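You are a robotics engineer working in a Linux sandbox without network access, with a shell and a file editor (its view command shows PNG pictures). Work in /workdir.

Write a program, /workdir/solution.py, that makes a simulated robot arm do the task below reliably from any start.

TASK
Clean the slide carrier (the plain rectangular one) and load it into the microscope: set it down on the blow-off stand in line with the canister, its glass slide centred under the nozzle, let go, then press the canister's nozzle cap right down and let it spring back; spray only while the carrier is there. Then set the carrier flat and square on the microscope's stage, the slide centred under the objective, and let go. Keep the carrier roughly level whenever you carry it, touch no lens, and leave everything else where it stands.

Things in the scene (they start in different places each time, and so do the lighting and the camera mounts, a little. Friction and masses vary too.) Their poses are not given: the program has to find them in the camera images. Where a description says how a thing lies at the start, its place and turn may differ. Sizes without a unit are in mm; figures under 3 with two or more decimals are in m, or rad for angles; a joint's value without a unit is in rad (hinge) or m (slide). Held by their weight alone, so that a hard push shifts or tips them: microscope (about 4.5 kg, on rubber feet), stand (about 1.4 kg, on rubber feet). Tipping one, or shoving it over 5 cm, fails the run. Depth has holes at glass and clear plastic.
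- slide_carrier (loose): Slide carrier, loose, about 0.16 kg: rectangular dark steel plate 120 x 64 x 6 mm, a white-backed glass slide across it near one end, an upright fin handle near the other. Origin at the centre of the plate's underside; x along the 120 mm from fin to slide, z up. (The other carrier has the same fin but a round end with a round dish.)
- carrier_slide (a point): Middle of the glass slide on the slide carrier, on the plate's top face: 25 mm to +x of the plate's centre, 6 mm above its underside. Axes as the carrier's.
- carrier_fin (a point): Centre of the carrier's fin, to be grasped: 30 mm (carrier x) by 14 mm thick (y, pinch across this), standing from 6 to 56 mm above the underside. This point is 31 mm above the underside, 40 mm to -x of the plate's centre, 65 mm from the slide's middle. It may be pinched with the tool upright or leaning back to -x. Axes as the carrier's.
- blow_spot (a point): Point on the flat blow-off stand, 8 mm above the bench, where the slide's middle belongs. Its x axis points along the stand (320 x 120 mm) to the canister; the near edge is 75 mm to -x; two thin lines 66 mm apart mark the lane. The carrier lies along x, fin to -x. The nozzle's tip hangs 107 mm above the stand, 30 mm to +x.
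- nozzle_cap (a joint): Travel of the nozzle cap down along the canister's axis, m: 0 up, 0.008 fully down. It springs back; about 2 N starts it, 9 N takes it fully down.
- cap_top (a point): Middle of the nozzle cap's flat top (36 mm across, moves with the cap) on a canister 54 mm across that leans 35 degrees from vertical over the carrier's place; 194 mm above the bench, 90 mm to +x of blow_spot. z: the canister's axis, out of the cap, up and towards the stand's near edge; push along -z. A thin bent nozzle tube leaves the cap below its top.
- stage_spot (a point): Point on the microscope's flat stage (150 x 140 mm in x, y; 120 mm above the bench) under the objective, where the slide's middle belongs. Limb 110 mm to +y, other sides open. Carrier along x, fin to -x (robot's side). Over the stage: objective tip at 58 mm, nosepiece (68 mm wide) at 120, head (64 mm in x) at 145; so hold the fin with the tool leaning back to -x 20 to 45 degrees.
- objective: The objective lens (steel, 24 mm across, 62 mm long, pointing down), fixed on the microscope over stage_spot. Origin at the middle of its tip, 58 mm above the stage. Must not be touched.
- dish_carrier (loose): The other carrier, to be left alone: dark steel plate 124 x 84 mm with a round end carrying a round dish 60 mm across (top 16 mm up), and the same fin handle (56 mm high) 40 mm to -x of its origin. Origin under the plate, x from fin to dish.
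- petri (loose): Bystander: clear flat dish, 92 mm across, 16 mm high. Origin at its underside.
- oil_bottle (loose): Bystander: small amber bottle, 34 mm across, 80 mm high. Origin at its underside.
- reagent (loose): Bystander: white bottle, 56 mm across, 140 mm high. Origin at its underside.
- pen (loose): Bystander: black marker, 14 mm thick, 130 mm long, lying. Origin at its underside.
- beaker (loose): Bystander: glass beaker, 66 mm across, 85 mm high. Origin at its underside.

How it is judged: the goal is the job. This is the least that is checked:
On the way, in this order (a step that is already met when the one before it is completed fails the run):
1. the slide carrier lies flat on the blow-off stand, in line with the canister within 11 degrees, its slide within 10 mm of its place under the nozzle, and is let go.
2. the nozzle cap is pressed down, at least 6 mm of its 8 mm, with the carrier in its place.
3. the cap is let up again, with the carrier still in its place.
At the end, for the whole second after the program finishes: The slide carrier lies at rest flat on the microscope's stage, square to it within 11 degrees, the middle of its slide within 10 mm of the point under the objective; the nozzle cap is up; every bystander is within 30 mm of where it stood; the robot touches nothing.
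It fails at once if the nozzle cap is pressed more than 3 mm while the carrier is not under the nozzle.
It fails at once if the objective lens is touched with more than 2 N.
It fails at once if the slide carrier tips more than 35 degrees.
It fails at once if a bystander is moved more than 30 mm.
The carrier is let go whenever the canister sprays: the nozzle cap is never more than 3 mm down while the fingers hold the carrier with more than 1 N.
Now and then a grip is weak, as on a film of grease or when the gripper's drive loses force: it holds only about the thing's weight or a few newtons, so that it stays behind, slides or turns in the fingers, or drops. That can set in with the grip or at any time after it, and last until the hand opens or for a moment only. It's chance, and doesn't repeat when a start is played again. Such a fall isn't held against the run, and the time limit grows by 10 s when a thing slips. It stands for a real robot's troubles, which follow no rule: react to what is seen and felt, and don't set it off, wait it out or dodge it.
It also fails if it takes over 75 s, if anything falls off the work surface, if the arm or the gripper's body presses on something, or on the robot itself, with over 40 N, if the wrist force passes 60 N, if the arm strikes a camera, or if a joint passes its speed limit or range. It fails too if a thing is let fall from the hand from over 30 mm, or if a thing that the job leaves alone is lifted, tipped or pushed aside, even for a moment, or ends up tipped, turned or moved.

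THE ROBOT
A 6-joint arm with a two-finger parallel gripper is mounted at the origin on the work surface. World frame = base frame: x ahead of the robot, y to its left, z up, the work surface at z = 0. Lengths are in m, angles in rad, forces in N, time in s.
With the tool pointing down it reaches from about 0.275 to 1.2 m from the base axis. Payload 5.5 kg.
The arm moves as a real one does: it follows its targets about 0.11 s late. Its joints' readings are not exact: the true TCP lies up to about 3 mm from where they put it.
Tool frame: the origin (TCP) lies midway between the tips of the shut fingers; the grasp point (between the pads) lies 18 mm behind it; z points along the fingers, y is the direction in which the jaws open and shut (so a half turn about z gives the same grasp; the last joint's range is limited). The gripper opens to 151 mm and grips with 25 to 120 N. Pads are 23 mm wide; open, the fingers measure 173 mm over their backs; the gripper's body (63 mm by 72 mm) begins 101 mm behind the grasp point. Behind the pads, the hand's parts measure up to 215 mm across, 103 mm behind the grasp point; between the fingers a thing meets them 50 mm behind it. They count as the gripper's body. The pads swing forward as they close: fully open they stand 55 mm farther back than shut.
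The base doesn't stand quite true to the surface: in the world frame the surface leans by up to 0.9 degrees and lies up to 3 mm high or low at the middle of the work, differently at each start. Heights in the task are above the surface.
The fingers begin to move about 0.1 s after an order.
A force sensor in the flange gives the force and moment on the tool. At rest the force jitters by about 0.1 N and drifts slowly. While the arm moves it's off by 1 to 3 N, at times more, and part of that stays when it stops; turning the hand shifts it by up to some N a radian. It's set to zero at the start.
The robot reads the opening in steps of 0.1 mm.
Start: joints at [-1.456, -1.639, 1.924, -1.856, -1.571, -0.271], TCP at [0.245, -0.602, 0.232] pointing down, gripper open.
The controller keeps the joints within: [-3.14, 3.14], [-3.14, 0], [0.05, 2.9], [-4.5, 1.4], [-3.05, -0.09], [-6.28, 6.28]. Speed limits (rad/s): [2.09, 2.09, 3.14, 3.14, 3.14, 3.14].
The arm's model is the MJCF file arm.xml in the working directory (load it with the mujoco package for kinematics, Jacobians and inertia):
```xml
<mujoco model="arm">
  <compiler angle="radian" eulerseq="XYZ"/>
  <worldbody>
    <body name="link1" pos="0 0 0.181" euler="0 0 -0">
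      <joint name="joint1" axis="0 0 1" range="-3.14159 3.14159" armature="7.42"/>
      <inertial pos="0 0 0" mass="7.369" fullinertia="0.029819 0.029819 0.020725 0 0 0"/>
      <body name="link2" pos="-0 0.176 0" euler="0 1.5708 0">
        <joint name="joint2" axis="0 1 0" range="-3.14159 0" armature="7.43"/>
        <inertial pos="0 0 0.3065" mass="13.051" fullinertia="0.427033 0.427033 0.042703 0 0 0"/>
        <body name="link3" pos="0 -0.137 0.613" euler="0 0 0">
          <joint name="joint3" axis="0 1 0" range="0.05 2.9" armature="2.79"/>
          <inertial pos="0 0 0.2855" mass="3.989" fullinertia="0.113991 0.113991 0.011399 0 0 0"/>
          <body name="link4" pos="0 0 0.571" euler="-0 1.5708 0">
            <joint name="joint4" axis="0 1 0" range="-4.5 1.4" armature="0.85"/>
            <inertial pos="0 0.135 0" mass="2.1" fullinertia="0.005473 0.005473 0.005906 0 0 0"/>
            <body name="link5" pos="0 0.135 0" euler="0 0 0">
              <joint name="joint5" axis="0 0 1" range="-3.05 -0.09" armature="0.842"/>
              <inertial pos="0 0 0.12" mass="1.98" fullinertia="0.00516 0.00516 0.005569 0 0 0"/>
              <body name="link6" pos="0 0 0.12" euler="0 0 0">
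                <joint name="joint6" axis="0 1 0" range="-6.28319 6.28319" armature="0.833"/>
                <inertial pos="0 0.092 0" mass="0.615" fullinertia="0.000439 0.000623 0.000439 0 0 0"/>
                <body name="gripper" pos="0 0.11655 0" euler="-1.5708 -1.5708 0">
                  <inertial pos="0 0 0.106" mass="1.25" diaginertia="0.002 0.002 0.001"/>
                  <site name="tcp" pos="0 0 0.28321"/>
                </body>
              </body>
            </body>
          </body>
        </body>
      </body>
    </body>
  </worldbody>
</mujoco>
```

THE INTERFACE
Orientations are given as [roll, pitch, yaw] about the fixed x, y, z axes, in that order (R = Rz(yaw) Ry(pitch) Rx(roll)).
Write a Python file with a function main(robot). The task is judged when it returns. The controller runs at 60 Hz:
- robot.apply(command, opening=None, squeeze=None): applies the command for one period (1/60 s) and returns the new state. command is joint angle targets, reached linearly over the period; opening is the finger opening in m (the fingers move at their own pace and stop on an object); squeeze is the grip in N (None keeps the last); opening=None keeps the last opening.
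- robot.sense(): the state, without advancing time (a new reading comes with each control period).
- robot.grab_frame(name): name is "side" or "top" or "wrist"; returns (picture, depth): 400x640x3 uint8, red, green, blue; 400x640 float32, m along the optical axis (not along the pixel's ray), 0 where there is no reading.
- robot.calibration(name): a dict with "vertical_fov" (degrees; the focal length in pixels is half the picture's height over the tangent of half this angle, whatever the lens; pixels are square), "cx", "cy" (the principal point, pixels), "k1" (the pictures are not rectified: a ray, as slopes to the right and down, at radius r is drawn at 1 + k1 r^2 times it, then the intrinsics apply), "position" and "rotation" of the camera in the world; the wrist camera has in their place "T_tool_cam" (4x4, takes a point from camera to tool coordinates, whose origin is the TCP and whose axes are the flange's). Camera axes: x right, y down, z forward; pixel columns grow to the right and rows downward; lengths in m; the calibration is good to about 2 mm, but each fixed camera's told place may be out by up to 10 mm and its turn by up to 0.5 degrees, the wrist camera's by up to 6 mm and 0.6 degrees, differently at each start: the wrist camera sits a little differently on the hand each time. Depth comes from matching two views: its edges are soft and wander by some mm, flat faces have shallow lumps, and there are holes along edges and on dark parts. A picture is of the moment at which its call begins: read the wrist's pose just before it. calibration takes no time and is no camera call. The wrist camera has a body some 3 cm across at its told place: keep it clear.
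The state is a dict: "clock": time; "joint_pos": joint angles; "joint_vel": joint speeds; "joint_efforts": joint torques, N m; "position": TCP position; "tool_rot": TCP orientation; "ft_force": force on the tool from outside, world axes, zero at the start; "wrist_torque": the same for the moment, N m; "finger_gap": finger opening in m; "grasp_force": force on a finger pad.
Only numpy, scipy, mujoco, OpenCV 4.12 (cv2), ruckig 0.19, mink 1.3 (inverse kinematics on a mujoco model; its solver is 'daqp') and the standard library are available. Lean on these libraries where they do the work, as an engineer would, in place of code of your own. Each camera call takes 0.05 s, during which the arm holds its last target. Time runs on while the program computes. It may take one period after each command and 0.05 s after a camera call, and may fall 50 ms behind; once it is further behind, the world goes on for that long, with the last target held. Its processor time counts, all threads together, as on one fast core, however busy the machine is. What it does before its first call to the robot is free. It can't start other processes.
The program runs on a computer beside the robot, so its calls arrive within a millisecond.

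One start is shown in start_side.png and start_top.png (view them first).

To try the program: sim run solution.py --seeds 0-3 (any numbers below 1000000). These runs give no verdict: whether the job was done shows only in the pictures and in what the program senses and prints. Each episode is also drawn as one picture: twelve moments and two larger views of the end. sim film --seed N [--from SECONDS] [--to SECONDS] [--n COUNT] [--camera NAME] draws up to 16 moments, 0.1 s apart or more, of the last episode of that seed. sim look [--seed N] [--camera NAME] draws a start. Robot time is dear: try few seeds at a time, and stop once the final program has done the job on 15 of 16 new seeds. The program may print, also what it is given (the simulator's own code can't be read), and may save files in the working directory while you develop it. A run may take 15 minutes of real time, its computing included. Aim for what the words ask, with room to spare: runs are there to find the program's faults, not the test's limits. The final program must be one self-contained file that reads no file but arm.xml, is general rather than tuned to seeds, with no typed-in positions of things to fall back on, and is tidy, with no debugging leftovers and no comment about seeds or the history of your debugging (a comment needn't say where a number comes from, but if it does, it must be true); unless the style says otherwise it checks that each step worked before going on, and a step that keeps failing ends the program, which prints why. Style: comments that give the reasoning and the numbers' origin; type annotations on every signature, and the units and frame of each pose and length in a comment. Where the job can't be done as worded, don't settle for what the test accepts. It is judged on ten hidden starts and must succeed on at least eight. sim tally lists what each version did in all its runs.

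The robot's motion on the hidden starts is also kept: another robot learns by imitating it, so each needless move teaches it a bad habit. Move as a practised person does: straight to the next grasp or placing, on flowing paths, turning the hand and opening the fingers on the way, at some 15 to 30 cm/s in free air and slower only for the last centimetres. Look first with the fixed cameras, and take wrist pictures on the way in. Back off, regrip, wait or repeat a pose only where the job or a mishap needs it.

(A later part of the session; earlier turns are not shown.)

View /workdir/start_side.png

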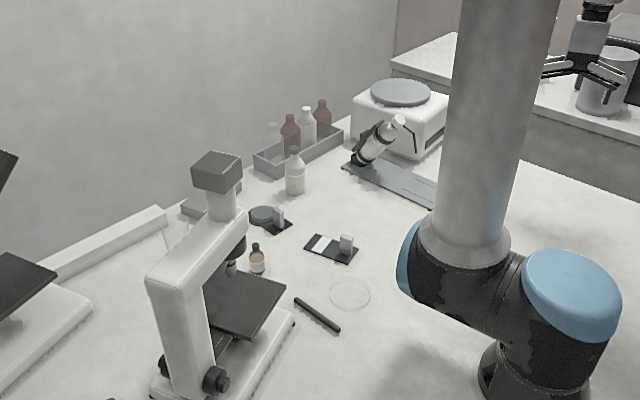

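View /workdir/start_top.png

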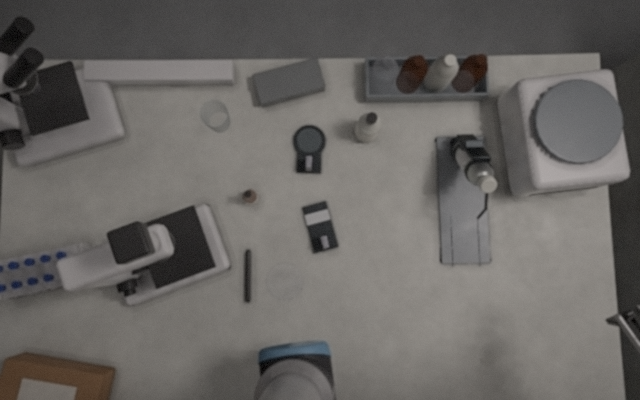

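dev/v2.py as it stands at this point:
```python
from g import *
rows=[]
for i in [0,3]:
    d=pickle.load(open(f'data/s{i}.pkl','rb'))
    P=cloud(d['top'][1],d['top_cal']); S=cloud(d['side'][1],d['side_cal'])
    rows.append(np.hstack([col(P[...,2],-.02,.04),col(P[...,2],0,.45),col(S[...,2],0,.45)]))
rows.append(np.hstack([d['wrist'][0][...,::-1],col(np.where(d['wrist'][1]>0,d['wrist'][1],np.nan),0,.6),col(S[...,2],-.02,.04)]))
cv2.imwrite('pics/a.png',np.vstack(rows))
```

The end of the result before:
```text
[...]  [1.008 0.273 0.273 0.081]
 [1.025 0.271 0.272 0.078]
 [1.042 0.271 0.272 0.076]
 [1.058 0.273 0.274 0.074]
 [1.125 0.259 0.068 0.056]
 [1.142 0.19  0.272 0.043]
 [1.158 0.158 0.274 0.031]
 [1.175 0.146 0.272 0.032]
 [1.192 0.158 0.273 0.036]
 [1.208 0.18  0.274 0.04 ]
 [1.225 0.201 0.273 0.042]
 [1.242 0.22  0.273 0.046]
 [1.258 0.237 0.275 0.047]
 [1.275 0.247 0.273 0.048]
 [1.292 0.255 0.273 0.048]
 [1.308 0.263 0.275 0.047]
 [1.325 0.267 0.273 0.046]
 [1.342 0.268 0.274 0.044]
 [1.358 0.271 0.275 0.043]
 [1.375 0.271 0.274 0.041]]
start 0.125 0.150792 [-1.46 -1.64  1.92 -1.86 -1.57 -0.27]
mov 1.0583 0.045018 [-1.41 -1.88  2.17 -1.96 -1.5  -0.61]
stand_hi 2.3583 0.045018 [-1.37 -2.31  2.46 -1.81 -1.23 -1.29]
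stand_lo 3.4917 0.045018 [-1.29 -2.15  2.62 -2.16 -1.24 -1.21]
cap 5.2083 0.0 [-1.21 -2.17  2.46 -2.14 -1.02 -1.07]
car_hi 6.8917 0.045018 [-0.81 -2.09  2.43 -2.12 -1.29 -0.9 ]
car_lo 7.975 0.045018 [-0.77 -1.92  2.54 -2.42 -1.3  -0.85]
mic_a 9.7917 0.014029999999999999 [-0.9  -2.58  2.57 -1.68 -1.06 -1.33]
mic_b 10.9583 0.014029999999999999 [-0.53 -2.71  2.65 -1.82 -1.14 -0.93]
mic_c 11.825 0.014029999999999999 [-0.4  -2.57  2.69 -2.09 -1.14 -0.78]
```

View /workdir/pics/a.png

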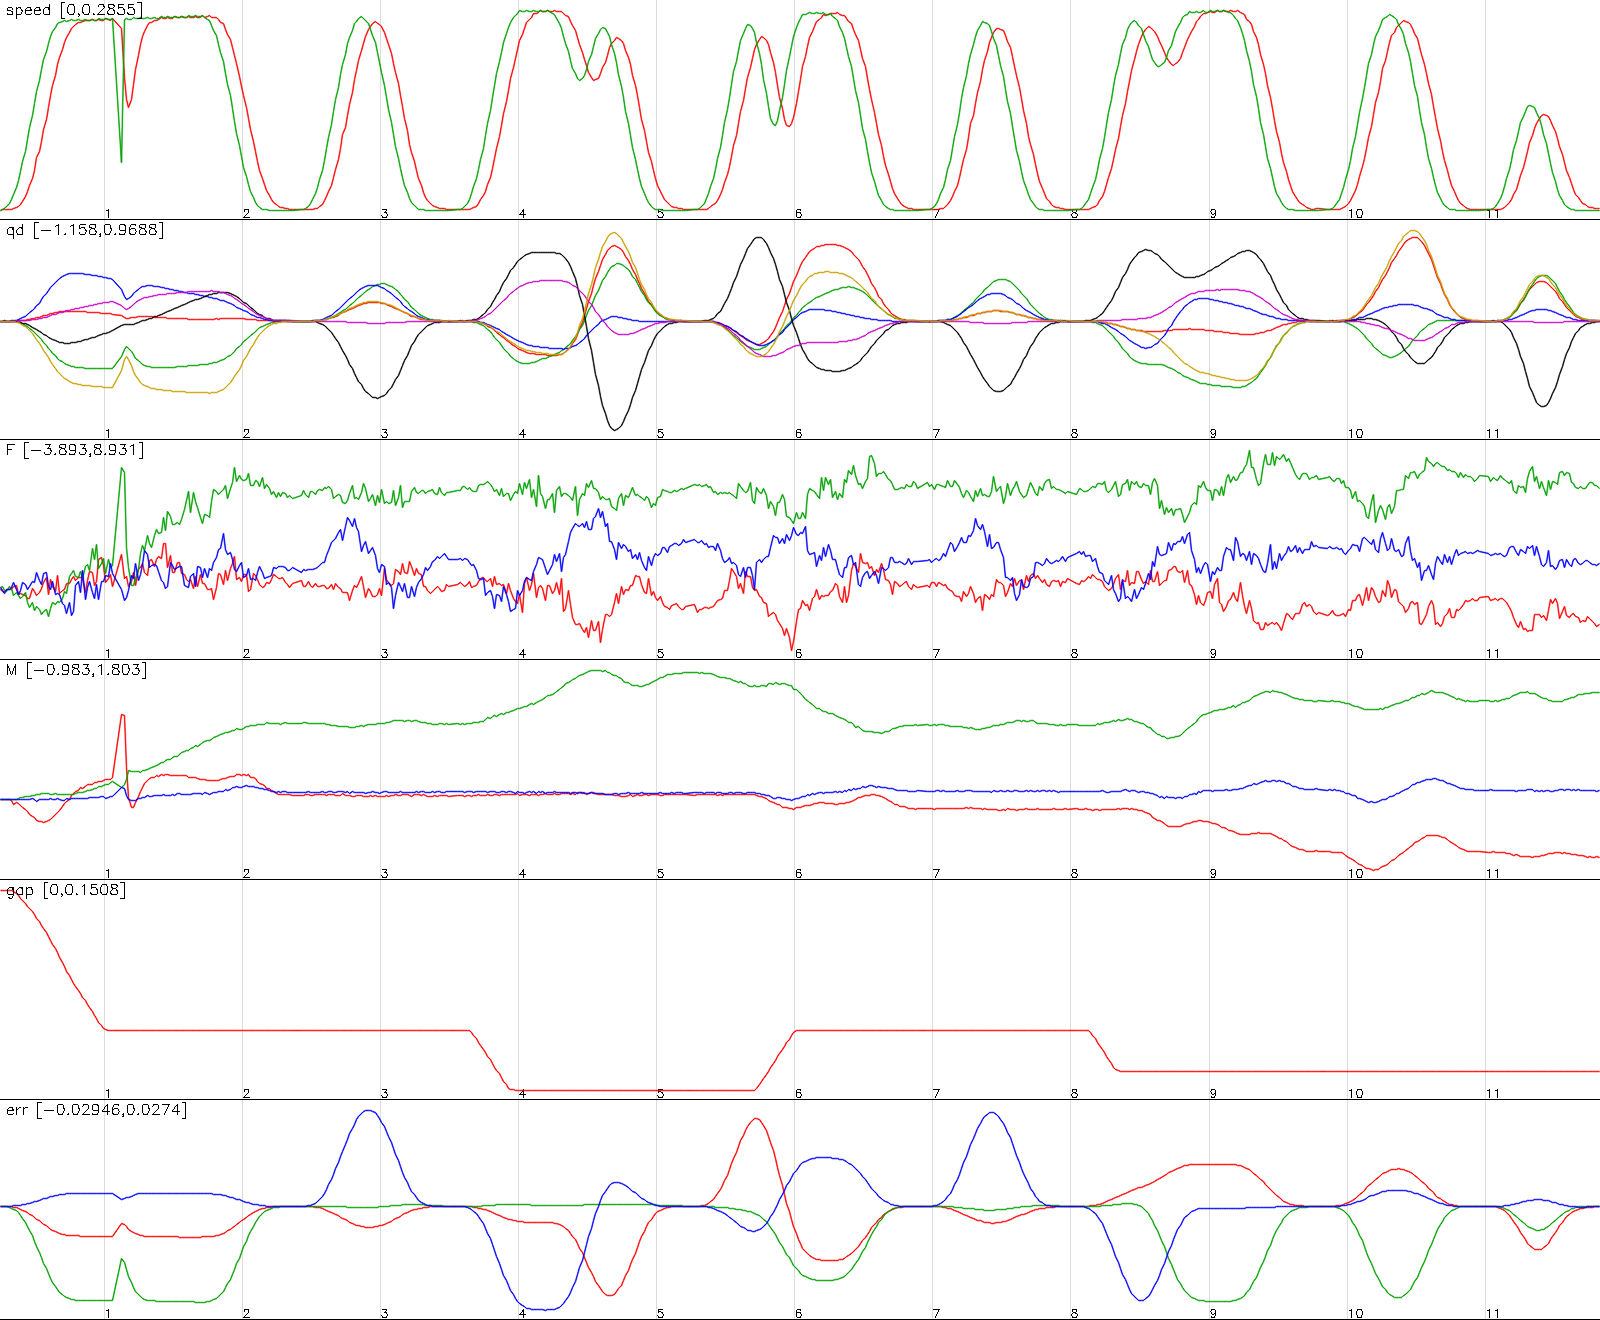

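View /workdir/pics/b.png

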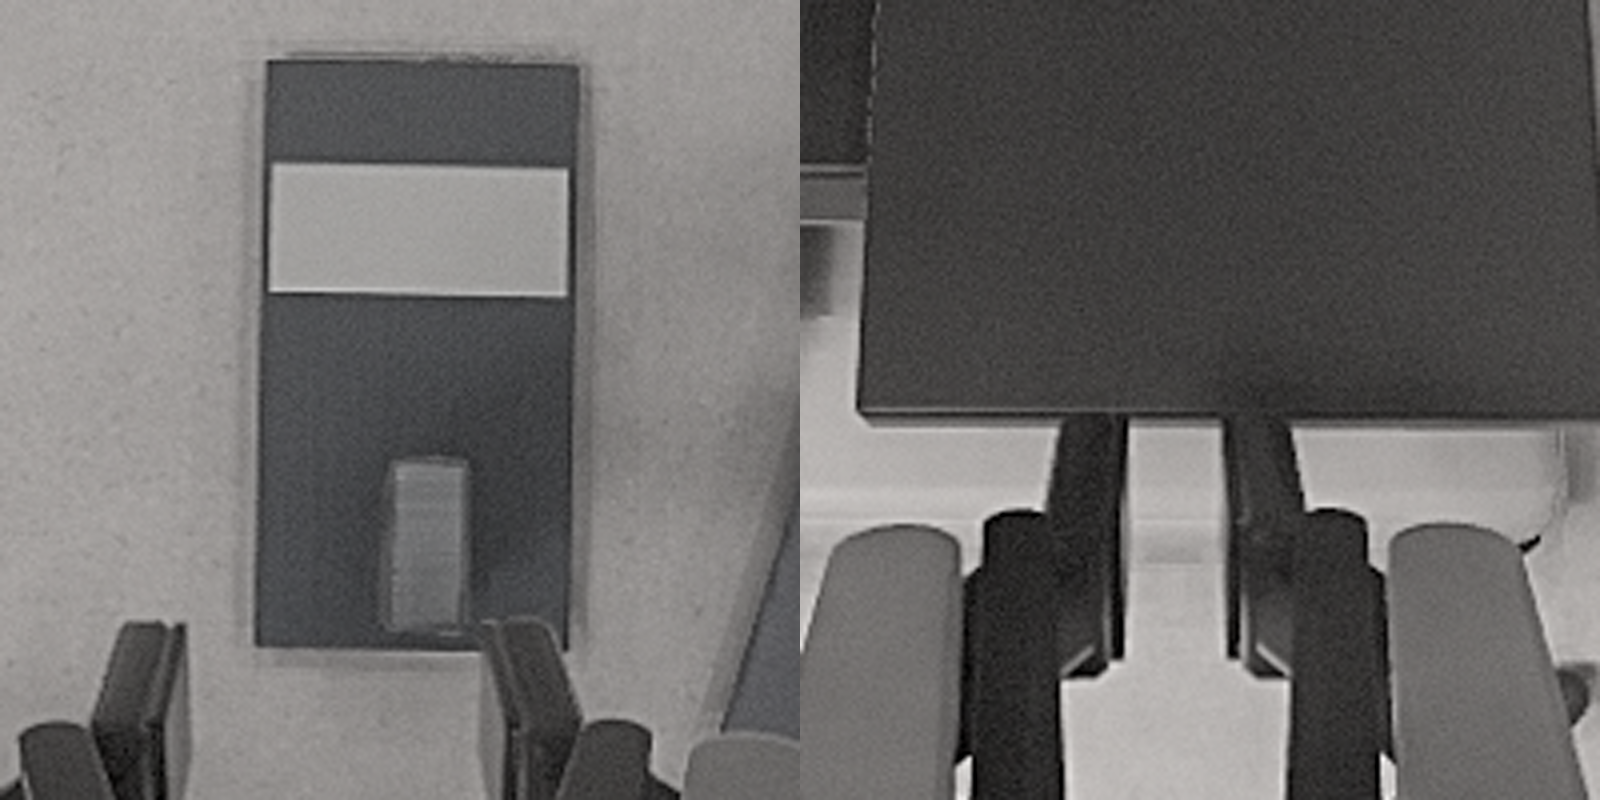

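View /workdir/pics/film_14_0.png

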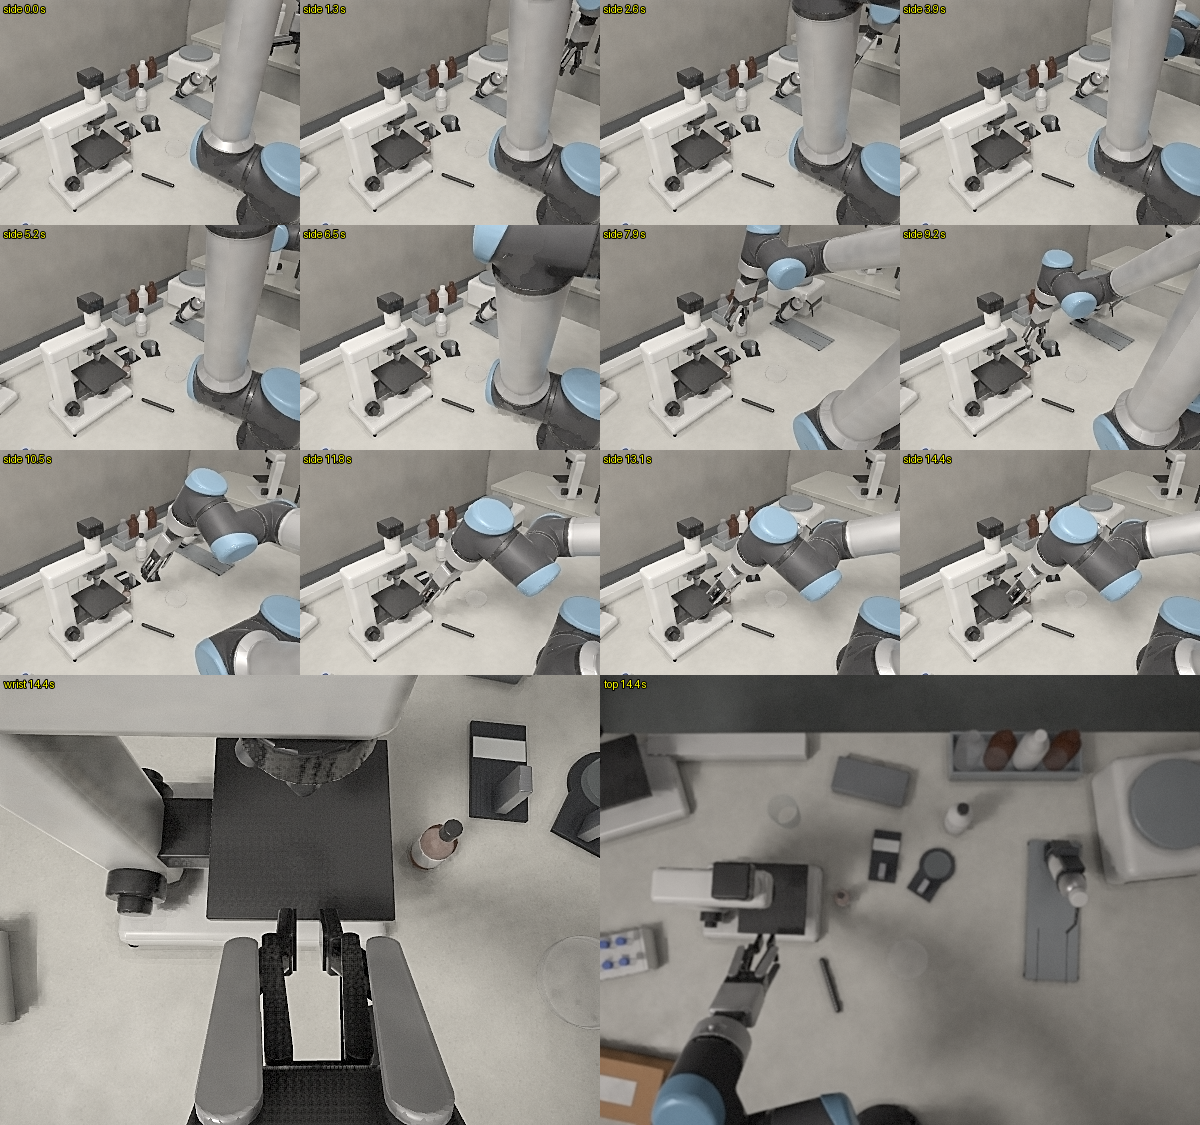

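```bash
cd /workdir; cat > dev/a_perc.py <<'E'
"""Blow off the slide carrier and load it into the microscope.

The top camera finds everything to within 2 cm or so. The wrist camera, recalibrated on the
fingertips, refines each target on the way in and watches the carrier in the hand. Contacts (setting
down, pressing the cap) are ended by force.

Units are m, rad, s and N throughout. Frames (4x4 matrices, "child in parent"):
  world    the robot's base frame.
  carrier  origin on the plate's underside, below the slide's middle; x from fin to slide, z up.
  stand    origin at blow_spot; x towards the canister, z up.
  stage    origin at stage_spot; y towards the limb, z up.
  hand     origin at the grasp point; z back along the fingers, y across the jaws, x to the camera.
The carrier is in its place when its frame coincides with the stand's or the stage's.
A hand pose is [x, y, z, yaw, lean] in the world; lean tips the hand back, away from its own +x.
"""
from collections import deque
from dataclasses import dataclass
from pathlib import Path
from typing import Any, Callable

import cv2
import mink
import mujoco
import numpy as np
from numpy.lib.stride_tricks import sliding_window_view
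from scipy.spatial import cKDTree
from scipy.spatial.transform import Rotation

Array = np.ndarray
cv2.setNumThreads(1)  # the time of all threads is charged, so more of them gain nothing

# Geometry from the task's description, m.
GRASP_BEHIND_TCP = 0.018
PLATE_TOP = 0.006                     # carrier frame
PLATE_X = (-0.085, 0.035)             # carrier frame
PLATE_HALF_WIDTH = 0.032
FIN_X = -0.065                        # carrier frame
FIN_THICKNESS = 0.014
STAND_HEIGHT = 0.008                  # above the bench
STAGE_HEIGHT = 0.120                  # above the bench
CAP_TOP = np.array([0.090, 0.0, 0.186])   # stand frame
CAP_LEAN = np.radians(35)
CAP_TRAVEL = 0.008
# Measured in the depth pictures, m above the bench: the top of the microscope's head, and of the
# camera box that stands on the head, over the objective.
HEAD_HEIGHT = 0.314
BOX_HEIGHT = 0.415


class Failure(Exception):
    """A step keeps failing; the message says why."""


# ---------------------------------------------------------------------------------------- frames

def frame(position: Any, yaw: float = 0.0, lean: float = 0.0) -> Array:
    """4x4 frame at position (m), turned by yaw about z, then leant back about its own y (rad)."""
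    cy, sy, cl, sl = np.cos(yaw), np.sin(yaw), np.cos(lean), np.sin(lean)
    pose = np.eye(4)
    pose[:3, :3] = [[cy * cl, -sy, -cy * sl], [sy * cl, cy, -sy * sl], [sl, 0.0, cl]]
    pose[:3, 3] = position
    return pose


def rpy_frame(position: Array, rpy: Array) -> Array:
    """4x4 frame from the interface's position (m) and roll, pitch, yaw (rad)."""
    pose = frame(position)
    pose[:3, :3] = Rotation.from_euler("xyz", rpy).as_matrix()
    return pose


def to_parent(pose: Array, points: Any) -> Array:
    """Points (m) given in the frame `pose`, expressed in its parent."""
    return np.asarray(points) @ pose[:3, :3].T + pose[:3, 3]


def to_local(pose: Array, points: Any) -> Array:
    """Points (m) given in the parent of the frame `pose`, expressed in that frame."""
    return (np.asarray(points) - pose[:3, 3]) @ pose[:3, :3]


def yaw_of(pose: Array) -> float:
    """Heading (rad) of a frame; taken from its y axis, which leaning leaves alone."""
    return float(np.arctan2(-pose[0, 1], pose[1, 1]))


def lean_of(pose: Array) -> float:
    """How far (rad) a frame leans back, its x axis rising."""
    return float(np.arctan2(pose[2, 0], pose[2, 2]))


TCP_IN_HAND = rpy_frame(np.array([0.0, 0.0, -GRASP_BEHIND_TCP]), np.array([np.pi, 0.0, 0.0]))
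HAND_IN_TCP = np.linalg.inv(TCP_IN_HAND)


# ---------------------------------------------------------------------------------------- shapes

@dataclass
class Shape:
    """What a camera can see of a thing, in the thing's own frame (m)."""
    points: Array       # samples along its visible edges
    along: Array        # unit tangent at each
    bright: Array       # unit vector at each, across the edge towards the brighter side
    thickness: Array    # of the dark plate below each; its side hides the top edge when in view
    face: Array         # samples of one flat top face that gives depth readings


def make_shape(edges: list[tuple], face: Array, spacing: float) -> Shape:
    """Sample edges (start, end, bright side, thickness) every `spacing` m, leaving out corners."""
    rows = []
    for start, end, bright, thickness in edges:
        start, span = np.array(start), np.subtract(end, start)
        length = np.linalg.norm(span)
        count = max(3, round(length / spacing))
        rows += [np.r_[start + span * (i + 1) / (count + 1), span / length, bright, thickness]
                 for i in range(count)]
    table = np.array(rows)
    return Shape(table[:, :3], table[:, 3:6], table[:, 6:9], table[:, 9], face)


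def rectangle(x: tuple[float, float], half_width: float, z: float, thickness: float,
              outward: int = 1) -> list[tuple]:
    """Edges of a level rectangle (m); outward is 1 if it is dark on light, -1 if light on dark."""
    w = half_width
    return [((x[0], -w, z), (x[0], w, z), (-outward, 0, 0), thickness),
            ((x[1], -w, z), (x[1], w, z), (outward, 0, 0), thickness),
            ((x[0], -w, z), (x[1], -w, z), (0, -outward, 0), thickness),
            ((x[0], w, z), (x[1], w, z), (0, outward, 0), thickness)]


def grid(xs: Any, ys: Any, z: float) -> Array:
    """Points (m) at every pair of xs and ys, at height z."""
    return np.array([(x, y, z) for x in xs for y in ys]).reshape(-1, 3)


def pad_edges(side: int) -> list[tuple]:
    """Outline of one fully open finger's tip against the bench, hand frame (m); side is 1 or -1."""
    # Pads are 23 mm wide, 151 mm apart and 55 mm farther back than when shut.
    x, y, z = 0.0115, side * 0.0754, 0.055 - GRASP_BEHIND_TCP
    return [((-x, y, z), (x, y, z), (0, 0, -1), 0.0),
            ((-x, y, z), (-x, y, z + 0.016), (-1, 0, 0), 0.0),
            ((x, y, z), (x, y + side * 0.009, z), (1, 0, 0), 0.0)]


# The slide's size (26 x 60 mm) and the thickness of stand and stage are measured in wrist pictures.
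SLIDE_EDGES = rectangle((-0.013, 0.013), 0.030, PLATE_TOP + 0.001, 0.0, outward=-1)
PLATE_FACE = grid((-0.040, -0.033, -0.026, -0.019, 0.019, 0.024, 0.029),
                  np.linspace(-0.024, 0.024, 7), PLATE_TOP)
# The dark plate's outline shows against the bench only; on stand and stage the slide must do.
CARRIER = make_shape(SLIDE_EDGES + rectangle(PLATE_X, PLATE_HALF_WIDTH, PLATE_TOP, PLATE_TOP),
                     PLATE_FACE, 0.006)
SLIDE = make_shape(SLIDE_EDGES, PLATE_FACE, 0.0025)
# The stand's face is sampled beside the lane, where no carrier covers it.
STAND = make_shape(rectangle((-0.075, 0.245), 0.060, 0.0, 0.006),
                   grid(np.linspace(-0.06, 0.10, 12), (-0.051, -0.043, 0.043, 0.051), 0.0), 0.006)
STAGE = make_shape(rectangle((-0.075, 0.075), 0.070, 0.0, 0.010),
                   grid(np.linspace(-0.06, 0.06, 10), (-0.058, -0.044, 0.044, 0.058), 0.0), 0.005)
OPEN_PADS = make_shape(pad_edges(1) + pad_edges(-1), np.empty((0, 3)), 0.0015)


# ---------------------------------------------------------------------------------------- vision

class Lens:
    """A camera's intrinsics, with its radial distortion."""

    def __init__(self, calibration: dict) -> None:
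        self.focal = 200 / np.tan(np.radians(calibration["vertical_fov"]) / 2)   # pixels
        self.centre = np.array([calibration["cx"], calibration["cy"]])           # pixels
        self.k1 = calibration["k1"]

    def project(self, points: Array) -> Array:
        """Pixels (column, row) of points in the camera's frame (m)."""
        slopes = points[..., :2] / np.maximum(points[..., 2:], 1e-3)
        # The polynomial folds back far outside the picture, so it is cut off there.
        radius2 = np.minimum((slopes ** 2).sum(-1, keepdims=True), 1.5)
        return slopes * (1 + self.k1 * radius2) * self.focal + self.centre

    def rays(self, pixels: Array) -> Array:
        """Rays through pixels, in the camera's frame, scaled to unit depth."""
        slopes = drawn = (pixels - self.centre) / self.focal
        for _ in range(4):
            slopes = drawn / (1 + self.k1 * (slopes ** 2).sum(-1, keepdims=True))
        return np.concatenate([slopes, np.ones_like(slopes[..., :1])], axis=-1)


def in_picture(pixels: Array, border: float) -> Array:
    """Which pixels lie at least `border` pixels inside the picture."""
    return np.all((pixels >= border) & (pixels <= np.array([639, 399]) - border), axis=-1)


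def sample(image: Array, pixels: Array) -> Array:
    """The image's values at the nearest pixels, clamped to the picture."""
    index = np.clip(np.round(pixels), 0, [639, 399]).astype(int)
    return image[index[..., 1], index[..., 0]]


class View:
    """One picture with its depth; `camera` is the camera's frame in the world."""

    def __init__(self, shot: tuple[Array, Array], lens: Lens, camera: Array) -> None:
        self.lens, self.camera, self.depth = lens, camera, shot[1]
        grey = cv2.cvtColor(shot[0], cv2.COLOR_RGB2GRAY).astype(np.float32)
        self.grey = cv2.GaussianBlur(grey, (0, 0), 0.8)
        # Nearest reading within 4 pixels, which covers the soft, holed rim of whatever is in front.
        self.nearest = cv2.erode(np.where(self.depth > 0, self.depth, np.float32(9)),
                                 np.ones((9, 9), np.uint8))

    def project(self, points: Array) -> Array:
        """Pixels of world points (m)."""
        return self.lens.project(to_local(self.camera, points))

    def lift(self, pixels: Array) -> tuple[Array, Array]:
        """World points (m) read at pixels, and which of them have a reading."""
        depth = sample(self.depth, pixels)
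        points = to_parent(self.camera, self.lens.rays(np.round(pixels)) * depth[..., None])
        return points, (depth > 0) & in_picture(pixels, 0)

    def on_plane(self, pixels: Array, plane: Array) -> Array:
        """World points (m) where the pixels' rays meet the xy plane of the frame `plane`."""
        rays = self.lens.rays(pixels) @ self.camera[:3, :3].T
        reach = (plane[:3, 3] - self.camera[:3, 3]) @ plane[:3, 2] / (rays @ plane[:3, 2])
        return self.camera[:3, 3] + rays * reach[..., None]

    def outline(self, shape: Shape, pose: Array) -> tuple[Array, Array, Array]:
        """A posed shape's edge points (own frame, m), their pixels and bright-side normals."""
        points = shape.points.copy()
        side_in_view = ((to_local(pose, self.camera[:3, 3]) - points) * shape.bright).sum(1) > 0
        points[:, 2] -= shape.thickness * side_in_view
        pixels, ahead, beside = self.project(to_parent(
            pose, [points, points + 1e-3 * shape.along, points + 1e-3 * shape.bright]))
        normals = (ahead - pixels)[:, ::-1] * [1, -1]
        normals *= np.sign(((beside - pixels) * normals).sum(1, keepdims=True))
        return points, pixels, normals / (np.linalg.norm(normals, axis=1, keepdims=True) + 1e-9)

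    def search(self, shape: Shape, guesses: list[Array], reach: float) -> Array:
        """The guess (world frame) that best matches the picture's edges, once shifted in its own
        plane by up to `reach` m. Works at half resolution."""
        small = np.log(cv2.pyrDown(self.grey) + 8)   # log: contrast, whatever the lighting
        slope = np.array([cv2.Sobel(small, -1, 1, 0), cv2.Sobel(small, -1, 0, 1)]) / 8
        slope /= np.sqrt((slope ** 2).sum(0) + 0.08 ** 2)   # strong edges all count alike
        distance = to_local(self.camera, guesses[0][:3, 3])[2]
        span = int(np.clip(reach * self.lens.focal / distance / 2, 2, 160))
        windows = sliding_window_view(np.pad(slope, ((0, 0), (span, span), (span, span))),
                                      (2 * span + 1,) * 2, axis=(1, 2))
        best_score, best = 0.0, guesses[0]
        for guess in guesses:
            _, pixels, normals = self.outline(shape, guess)
            inside = in_picture(pixels, 2)
            if not inside.any():
                continue
            column, row = np.round(pixels[inside] / 2).astype(int).T
            scores = np.tensordot(normals[inside].T.astype(np.float32), windows[:, row, column])
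            if scores.max() > best_score:
                shift = 2 * (np.array(np.unravel_index(scores.argmax(), scores.shape)) - span)
                best_score, best = scores.max(), guess.copy()
                best[:3, 3] = self.on_plane(self.project(guess[:3, 3]) + shift[::-1], guess)
        return best

    def edge_offsets(self, pixels: Array, normals: Array, reach: int) -> tuple[Array, Array]:
        """Distance (pixels) along each normal to the sharpest dark-to-bright step within reach,
        and whether there is one."""
        steps = np.arange(-reach - 2, reach + 3)
        where = (pixels[:, None] + steps[:, None] * normals[:, None]).astype(np.float32)
        profile = cv2.remap(self.grey, where, None, cv2.INTER_LINEAR)
        rise = profile[:, 2:] - profile[:, :-2]
        rows, peak = np.arange(len(pixels)), rise[:, 1:-1].argmax(1) + 1
        before, top, after = (rise[rows, peak + k] for k in (-1, 0, 1))
        between = 0.5 * (before - after) / np.minimum(before - 2 * top + after, -1e-6)
        found = (top > 3 + 0.06 * profile[rows, peak + 1]) & (top >= before) & (top >= after)
        return steps[peak + 1] + np.clip(between, -0.5, 0.5), found

    def fit(self, shape: Shape, start: Array, prior: Array, sigma: Array) -> "Fit":
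        """Refine a shape's world frame from `start` by robust Gauss-Newton on edges and depth.
        `prior` is what was believed before, good to `sigma` (own x, y, z in m, then rad)."""
        pose = start.copy()
        for reach in (6, 4, 3, 2, 2):   # pixels
            points, pixels, normals = self.outline(shape, pose)
            world = to_parent(pose, points)
            distance = to_local(self.camera, world)[:, 2]
            visible = in_picture(pixels, 8) & (sample(self.nearest, pixels) > distance - 0.022)
            offsets, found = self.edge_offsets(pixels, normals, reach)
            # Pixels moved along the normal per m of the point's motion along each own axis.
            gain = np.stack([((self.project(world + 1e-4 * axis) - pixels) * normals).sum(1) / 1e-4
                             for axis in pose[:3, :3].T], axis=1)
            # Neighbouring samples err together, so each counts as good to 1.5 pixels only.
            edge_weight = (visible & found) / (1 + (offsets / (0.4 * reach)) ** 2) ** 2 / 1.5 ** 2

            read, valid = self.lift(self.project(to_parent(pose, shape.face)))
            heights = to_local(pose, read)[:, 2] - shape.face[:, 2]
            up = np.tile([0.0, 0.0, 1.0], (len(heights), 1))
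            # Depth lumps grow with distance: a sample counts as good to 0.6 % of it.
            noise = 0.006 * distance.mean()
            face_weight = valid / (1 + (heights / (noise * reach)) ** 2) ** 2 / noise ** 2

            pull = np.r_[to_local(pose, prior[:3, 3]),
                         Rotation.from_matrix(pose[:3, :3].T @ prior[:3, :3]).as_rotvec()]
            jacobian = np.vstack([np.c_[gain, np.cross(points, gain)],
                                  np.c_[up, np.cross(shape.face, up)], np.eye(6)])
            weighted = jacobian.T * np.r_[edge_weight, face_weight, sigma ** -2.0]
            covariance = np.linalg.inv(weighted @ jacobian)
            step = covariance @ weighted @ np.r_[offsets, heights, pull]
            pose = pose @ rpy_frame(step[:3], step[3:])
        matched = int((visible & found & (np.abs(offsets) < 1.2)).sum())
        return Fit(pose, np.sqrt(np.diag(covariance)), matched / max(int(visible.sum()), 1),
                   matched / len(points))


@dataclass
class Fit:
    """A shape's fitted frame and how far to trust it."""
    pose: Array      # in the world
    sigma: Array     # own x, y, z (m), then turns about them (rad)
    agreement: float   # share of its visible edge samples that lie on an edge in the picture
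    coverage: float    # the same as a share of all its edge samples

    @property
    def good(self) -> bool:
        return self.agreement > 0.55 and self.coverage > 0.2


def turned(pose: Array, angles: Any) -> list[Array]:
    """Copies of a frame, turned about its own z by each angle (rad)."""
    return [pose @ frame((0, 0, 0), angle) for angle in angles]


# Doubt about a thing lying level: own x, y, z (m), then turns (rad). The top camera is out by up to
# 10 mm and 0.5 degrees at 1.3 m; the wrist's pose is out by a few mm, differently from each side.
ROUGH = np.array([0.012, 0.012, 0.008, 0.01, 0.01, 0.04])
FINE = np.array([0.002, 0.002, 0.002, 0.005, 0.005, 0.01])


@dataclass
class Thing:
    """The running estimate of a thing that lies level."""
    pose: Array    # in the world
    sigma: Array   # own x, y, z (m), then turns about them (rad)

    @property
    def pinned(self) -> bool:
        """Whether the wrist camera has fixed it in all three directions."""
        return bool(self.sigma[:3].max() < 0.003)

    def update(self, view: View, shape: Shape) -> bool:
        """Refine the estimate from a wrist picture; False if the thing isn't made out in it."""
        guesses = turned(self.pose, self.sigma[5] * np.array([0, -1.5, 1.5]))
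        start = view.search(shape, guesses, 3 * self.sigma[:2].max())
        fit = view.fit(shape, start, self.pose, self.sigma)
        if fit.good:
            self.pose, self.sigma = fit.pose, np.maximum(fit.sigma, FINE)
        return fit.good


def wrist_mount(view: View) -> Array:
    """The wrist camera's true frame in the hand's, from a view of the fully open fingers whose
    `camera` is the told frame in the hand's. The told one is out by up to 6 mm."""
    start = view.search(OPEN_PADS, [np.eye(4)], 0.011)
    fit = view.fit(OPEN_PADS, start, np.eye(4), np.array([0.005] * 3 + [0.001, 0.001, 0.005]))
    if not fit.good:
        raise Failure("the wrist camera does not show the open fingers")
    return np.linalg.inv(fit.pose) @ view.camera


def blobs(mask: Array, least: int) -> list[Array]:
    """Masks of the connected regions of at least `least` pixels."""
    count, labels, stats, _ = cv2.connectedComponentsWithStats(mask.astype(np.uint8))
    return [labels == k for k in range(1, count) if stats[k, cv2.CC_STAT_AREA] >= least]


class Survey:
    """The bench as the top camera sees it."""

    def __init__(self, view: View) -> None:
        self.view = view
        self.pixels = np.dstack(np.meshgrid(np.arange(640), np.arange(400))).astype(np.float32)
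        self.points, self.valid = view.lift(self.pixels)            # world, m
        self.bench = self.fit_bench()                               # world frame, z up from it
        self.heights = np.where(self.valid, to_local(self.bench, self.points)[..., 2], -1.0)

    def fit_bench(self) -> Array:
        """World frame whose xy plane is the bench's surface."""
        points = self.points[::4, ::4][self.valid[::4, ::4]]
        terms, error = np.c_[points[:, :2], np.ones(len(points))], points[:, 2]
        for band in (0.025, 0.010, 0.005, 0.004):   # m, tightening onto the largest plane
            near = np.abs(error) < band
            plane = np.linalg.lstsq(terms[near], points[near, 2], rcond=None)[0]
            error = points[:, 2] - terms @ plane
        return rpy_frame(np.array([0, 0, plane[2]]), np.array([plane[1], -plane[0], 0]))

    def lying(self, xy: Array, height: float, yaw: float) -> Array:
        """World frame of a thing at xy (m), `height` (m) above the bench and level with it."""
        return self.bench @ frame((xy[0], xy[1], height), yaw)

    def best(self, name: str, shape: Shape, starts: list[Array]) -> Thing:
        """The start (world frame) that fits the shape best, refined."""
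        fits = [self.view.fit(shape, start, start, ROUGH * [1, 1, 0.2, 0.1, 0.1, 2])
                for start in starts]
        fits = [fit for fit in fits if fit.good]
        if not fits:
            raise Failure(f"the top camera does not show the {name}")
        return Thing(max(fits, key=lambda fit: fit.coverage).pose, ROUGH)

    def find_stage(self) -> Thing:
        """The stage lies under the camera box, and the head runs from there to the limb."""
        head = self.points[np.abs(self.heights - HEAD_HEIGHT) < 0.010][:, :2]
        starts = []
        for box in blobs(np.abs(self.heights - BOX_HEIGHT) < 0.012, 200):
            centre = self.points[box][:, :2].mean(0)
            arm = head[np.abs(np.linalg.norm(head - centre, axis=1) - 0.12) < 0.05] - centre
            if len(arm) > 200:
                guess = self.lying(centre, STAGE_HEIGHT, np.arctan2(-arm[:, 0].mean(), arm[:, 1].mean()))
                starts.append(self.view.search(STAGE, turned(guess, np.arange(-4, 5) * 0.04), 0.02))
        return self.best("microscope", STAGE, starts)

    def find_stand(self) -> Thing:
        """The canister is a leaning thing some 0.2 m tall, whose top points down the lane."""
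        starts = []
        for blob in blobs(self.heights > 0.06, 300):
            xy, heights = self.points[blob][:, :2], self.heights[blob]
            top = np.percentile(heights, 99)
            if abs(top - 0.2) < 0.025:
                cap = np.median(xy[heights > top - 0.015], axis=0)
                axis = np.median(xy[heights < top - 0.05], axis=0) - cap
                axis /= np.linalg.norm(axis)
                guess = self.lying(cap - CAP_TOP[0] * axis, STAND_HEIGHT, np.arctan2(axis[1], axis[0]))
                starts.append(self.view.search(STAND, turned(guess, np.arange(-12, 13) * 0.03), 0.05))
        return self.best("blow-off stand", STAND, starts)

    def find_carrier(self) -> Thing:
        """The glass slide leaves a hole in the depth; the carrier's outline tells which it is."""
        starts = []
        for centre, sides, angle, _ in self.holes():
            if 0.04 < max(sides) < 0.09 and 0.012 < min(sides) < 0.045:
                guess = self.lying(centre, 0.0, angle + (np.pi / 2 if sides[0] > sides[1] else 0))
                angles = np.add.outer([0, np.pi], np.arange(-2, 3) * 0.07).ravel()
                starts.append(self.view.search(CARRIER, turned(guess, angles), 0.015))
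        return self.best("slide carrier", CARRIER, starts)

    def holes(self) -> list[tuple[Array, tuple[float, float], float, Array]]:
        """Patches of glass on the bench: the centre (world xy, m), sides (m) and heading (rad) of
        the rectangle around each, and its points (world, m)."""
        holes = []
        for blob in blobs(cv2.morphologyEx((~self.valid).astype(np.uint8), cv2.MORPH_OPEN,
                                           np.ones((4, 4), np.uint8)), 60):
            points = self.view.on_plane(self.pixels[blob], self.bench)
            centre, sides, angle = cv2.minAreaRect(points[:, :2].astype(np.float32))
            holes.append((np.array(centre), sides, np.radians(angle), points))
        return holes
E
cat > dev/t1.py <<'E'
import pickle,time,glob
from a_perc import *
def draw(im,v,shape,pose,c=(0,0,255),s=1):
    for p in v.outline(shape,pose)[1]: cv2.circle(im,tuple(np.round((p+.5)*s-.5).astype(int).clip(-999,9999).tolist()),0 if s==1 else 1,c,-1)
of=View.fit
LOG=[]
def f(self,*a):
    r=of(self,*a); LOG.append((round(r.agreement,2),round(r.coverage,2))); return r
View.fit=f
def sh(p): return np.r_[p[:3,3]*1000,np.degrees([yaw_of(p),lean_of(p)])].round(1)
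np.set_printoptions(suppress=True,linewidth=200)
if __name__=='__main__':
  ims=[];E=[];W=[]
  for i in range(12):
    d=pickle.load(open(f'data/s{i}.pkl','rb')); c=d['top_cal']; t=time.process_time()
    v=View(d['top'],Lens(c),rpy_frame(c['position'],c['rotation'])); S=Survey(v); im=d['top'][0][...,::-1].copy()
    for fn,shape in [(S.find_stage,STAGE),(S.find_stand,STAND),(S.find_carrier,CARRIER)]:
        LOG.clear()
        try: th=fn(); draw(im,v,shape,th.pose); print(i,fn.__name__,sh(th.pose),LOG)
        except Failure as e: print(i,e,LOG)
    ims.append(im[80:330,60:560]); c=d['wrist_cal']; LOG.clear()
    v=View(d['wrist'],Lens(c),TCP_IN_HAND@c['T_tool_cam']); m=wrist_mount(v); e=v.camera@np.linalg.inv(m); E.append(sh(e)); print('   mount',sh(e),LOG,round(time.process_time()-t,3))
    im=cv2.resize(d['wrist'][0][...,::-1],None,fx=4,fy=4,interpolation=cv2.INTER_CUBIC); draw(im,v,OPEN_PADS,e,s=4); W.append(np.hstack([im[920:1220,540:790],im[920:1220,1860:2110]]))
  print(np.mean(E,0),np.std(E,0))
  cv2.imwrite('pics/a.png',np.vstack([np.hstack(ims[r*4:r*4+4]) for r in range(3)]+[np.hstack(W[r*4:r*4+4]) for r in range(3)]))
E
python dev/t1.py
```

View /workdir/pics/a.png

```text
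0 find_stage [492.3 242.1 115.8  27.2  -0.5] [(0.99, 0.68)]
0 find_stand [ 434.8 -230.2    1.7  -10.1   -0.9] [(0.89, 0.68)]
0 find_carrier [ 603.6 -109.6   -8.4    5.6   -0.8] [(0.11, 0.09), (0.13, 0.11), (0.17, 0.11), (0.12, 0.11), (0.0, 0.0), (0.0, 0.0), (0.09, 0.09), (0.88, 0.81), (0.0, 0.0), (0.0, 0.0), (0.47, 0.23), (0.14, 0.11), (0.12, 0.04)]
   mount [-1.7  4.4  3.7  0.1  0. ] [(0.95, 0.81)] 0.453
1 find_stage [552.2 232.  127.3  -2.5  -0.1] [(1.0, 0.74)]
1 find_stand [ 440.4 -374.4   10.4   -3.9   -0.1] [(0.75, 0.5)]
1 find_carrier [682.7  -2.8   5.5  -8.1  -0.2] [(0.02, 0.01), (0.0, 0.0), (0.08, 0.03), (0.0, 0.0), (0.14, 0.14), (0.88, 0.84), (0.0, 0.0), (0.0, 0.0), (0.0, 0.0), (0.17, 0.11)]
   mount [-2.4 -1.   4.7  0.2  0. ] [(0.91, 0.81)] 0.368
2 find_stage [467.6 181.  126.5   0.2   0.4] [(1.0, 0.81)]
2 find_stand [ 460.2 -327.2    8.7  -17.1    0.1] [(0.0, 0.0), (0.65, 0.45)]
2 find_carrier [ 622.6 -113.4    3.4  -22.     0.1] [(0.33, 0.01), (0.18, 0.11), (0.13, 0.1), (0.0, 0.0), (0.17, 0.17), (0.0, 0.0), (0.88, 0.84), (0.11, 0.02)]
   mount [-3.6 -1.   2.3 -0.1  0. ] [(0.95, 0.84)] 0.321
3 find_stage [551.5 261.7 121.6  15.7   0.7] [(0.96, 0.71)]
3 find_stand [ 427.1 -188.6    9.   -16.3    0.8] [(0.63, 0.51)]
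3 find_carrier [706.3 -94.4   5.    0.2   0.8] [(0.03, 0.01), (0.28, 0.23), (0.11, 0.02), (0.88, 0.81), (0.1, 0.06), (0.15, 0.11), (0.08, 0.02), (0.5, 0.07), (0.16, 0.09), (0.0, 0.0)]
Traceback (most recent call last):
  File "/workdir/dev/t1.py", line 22, in <module>
    v=View(d['wrist'],Lens(c),TCP_IN_HAND@c['T_tool_cam']); m=wrist_mount(v); e=v.camera@np.linalg.inv(m); E.append(sh(e)); print('   mount',sh(e),LOG,round(time.process_time()-t,3))
                                                              ~~~~~~~~~~~^^^
  File "/workdir/dev/a_perc.py", line 359, in wrist_mount
    raise Failure("the wrist camera does not show the open fingers")
a_perc.Failure: the wrist camera does not show the open fingers
```

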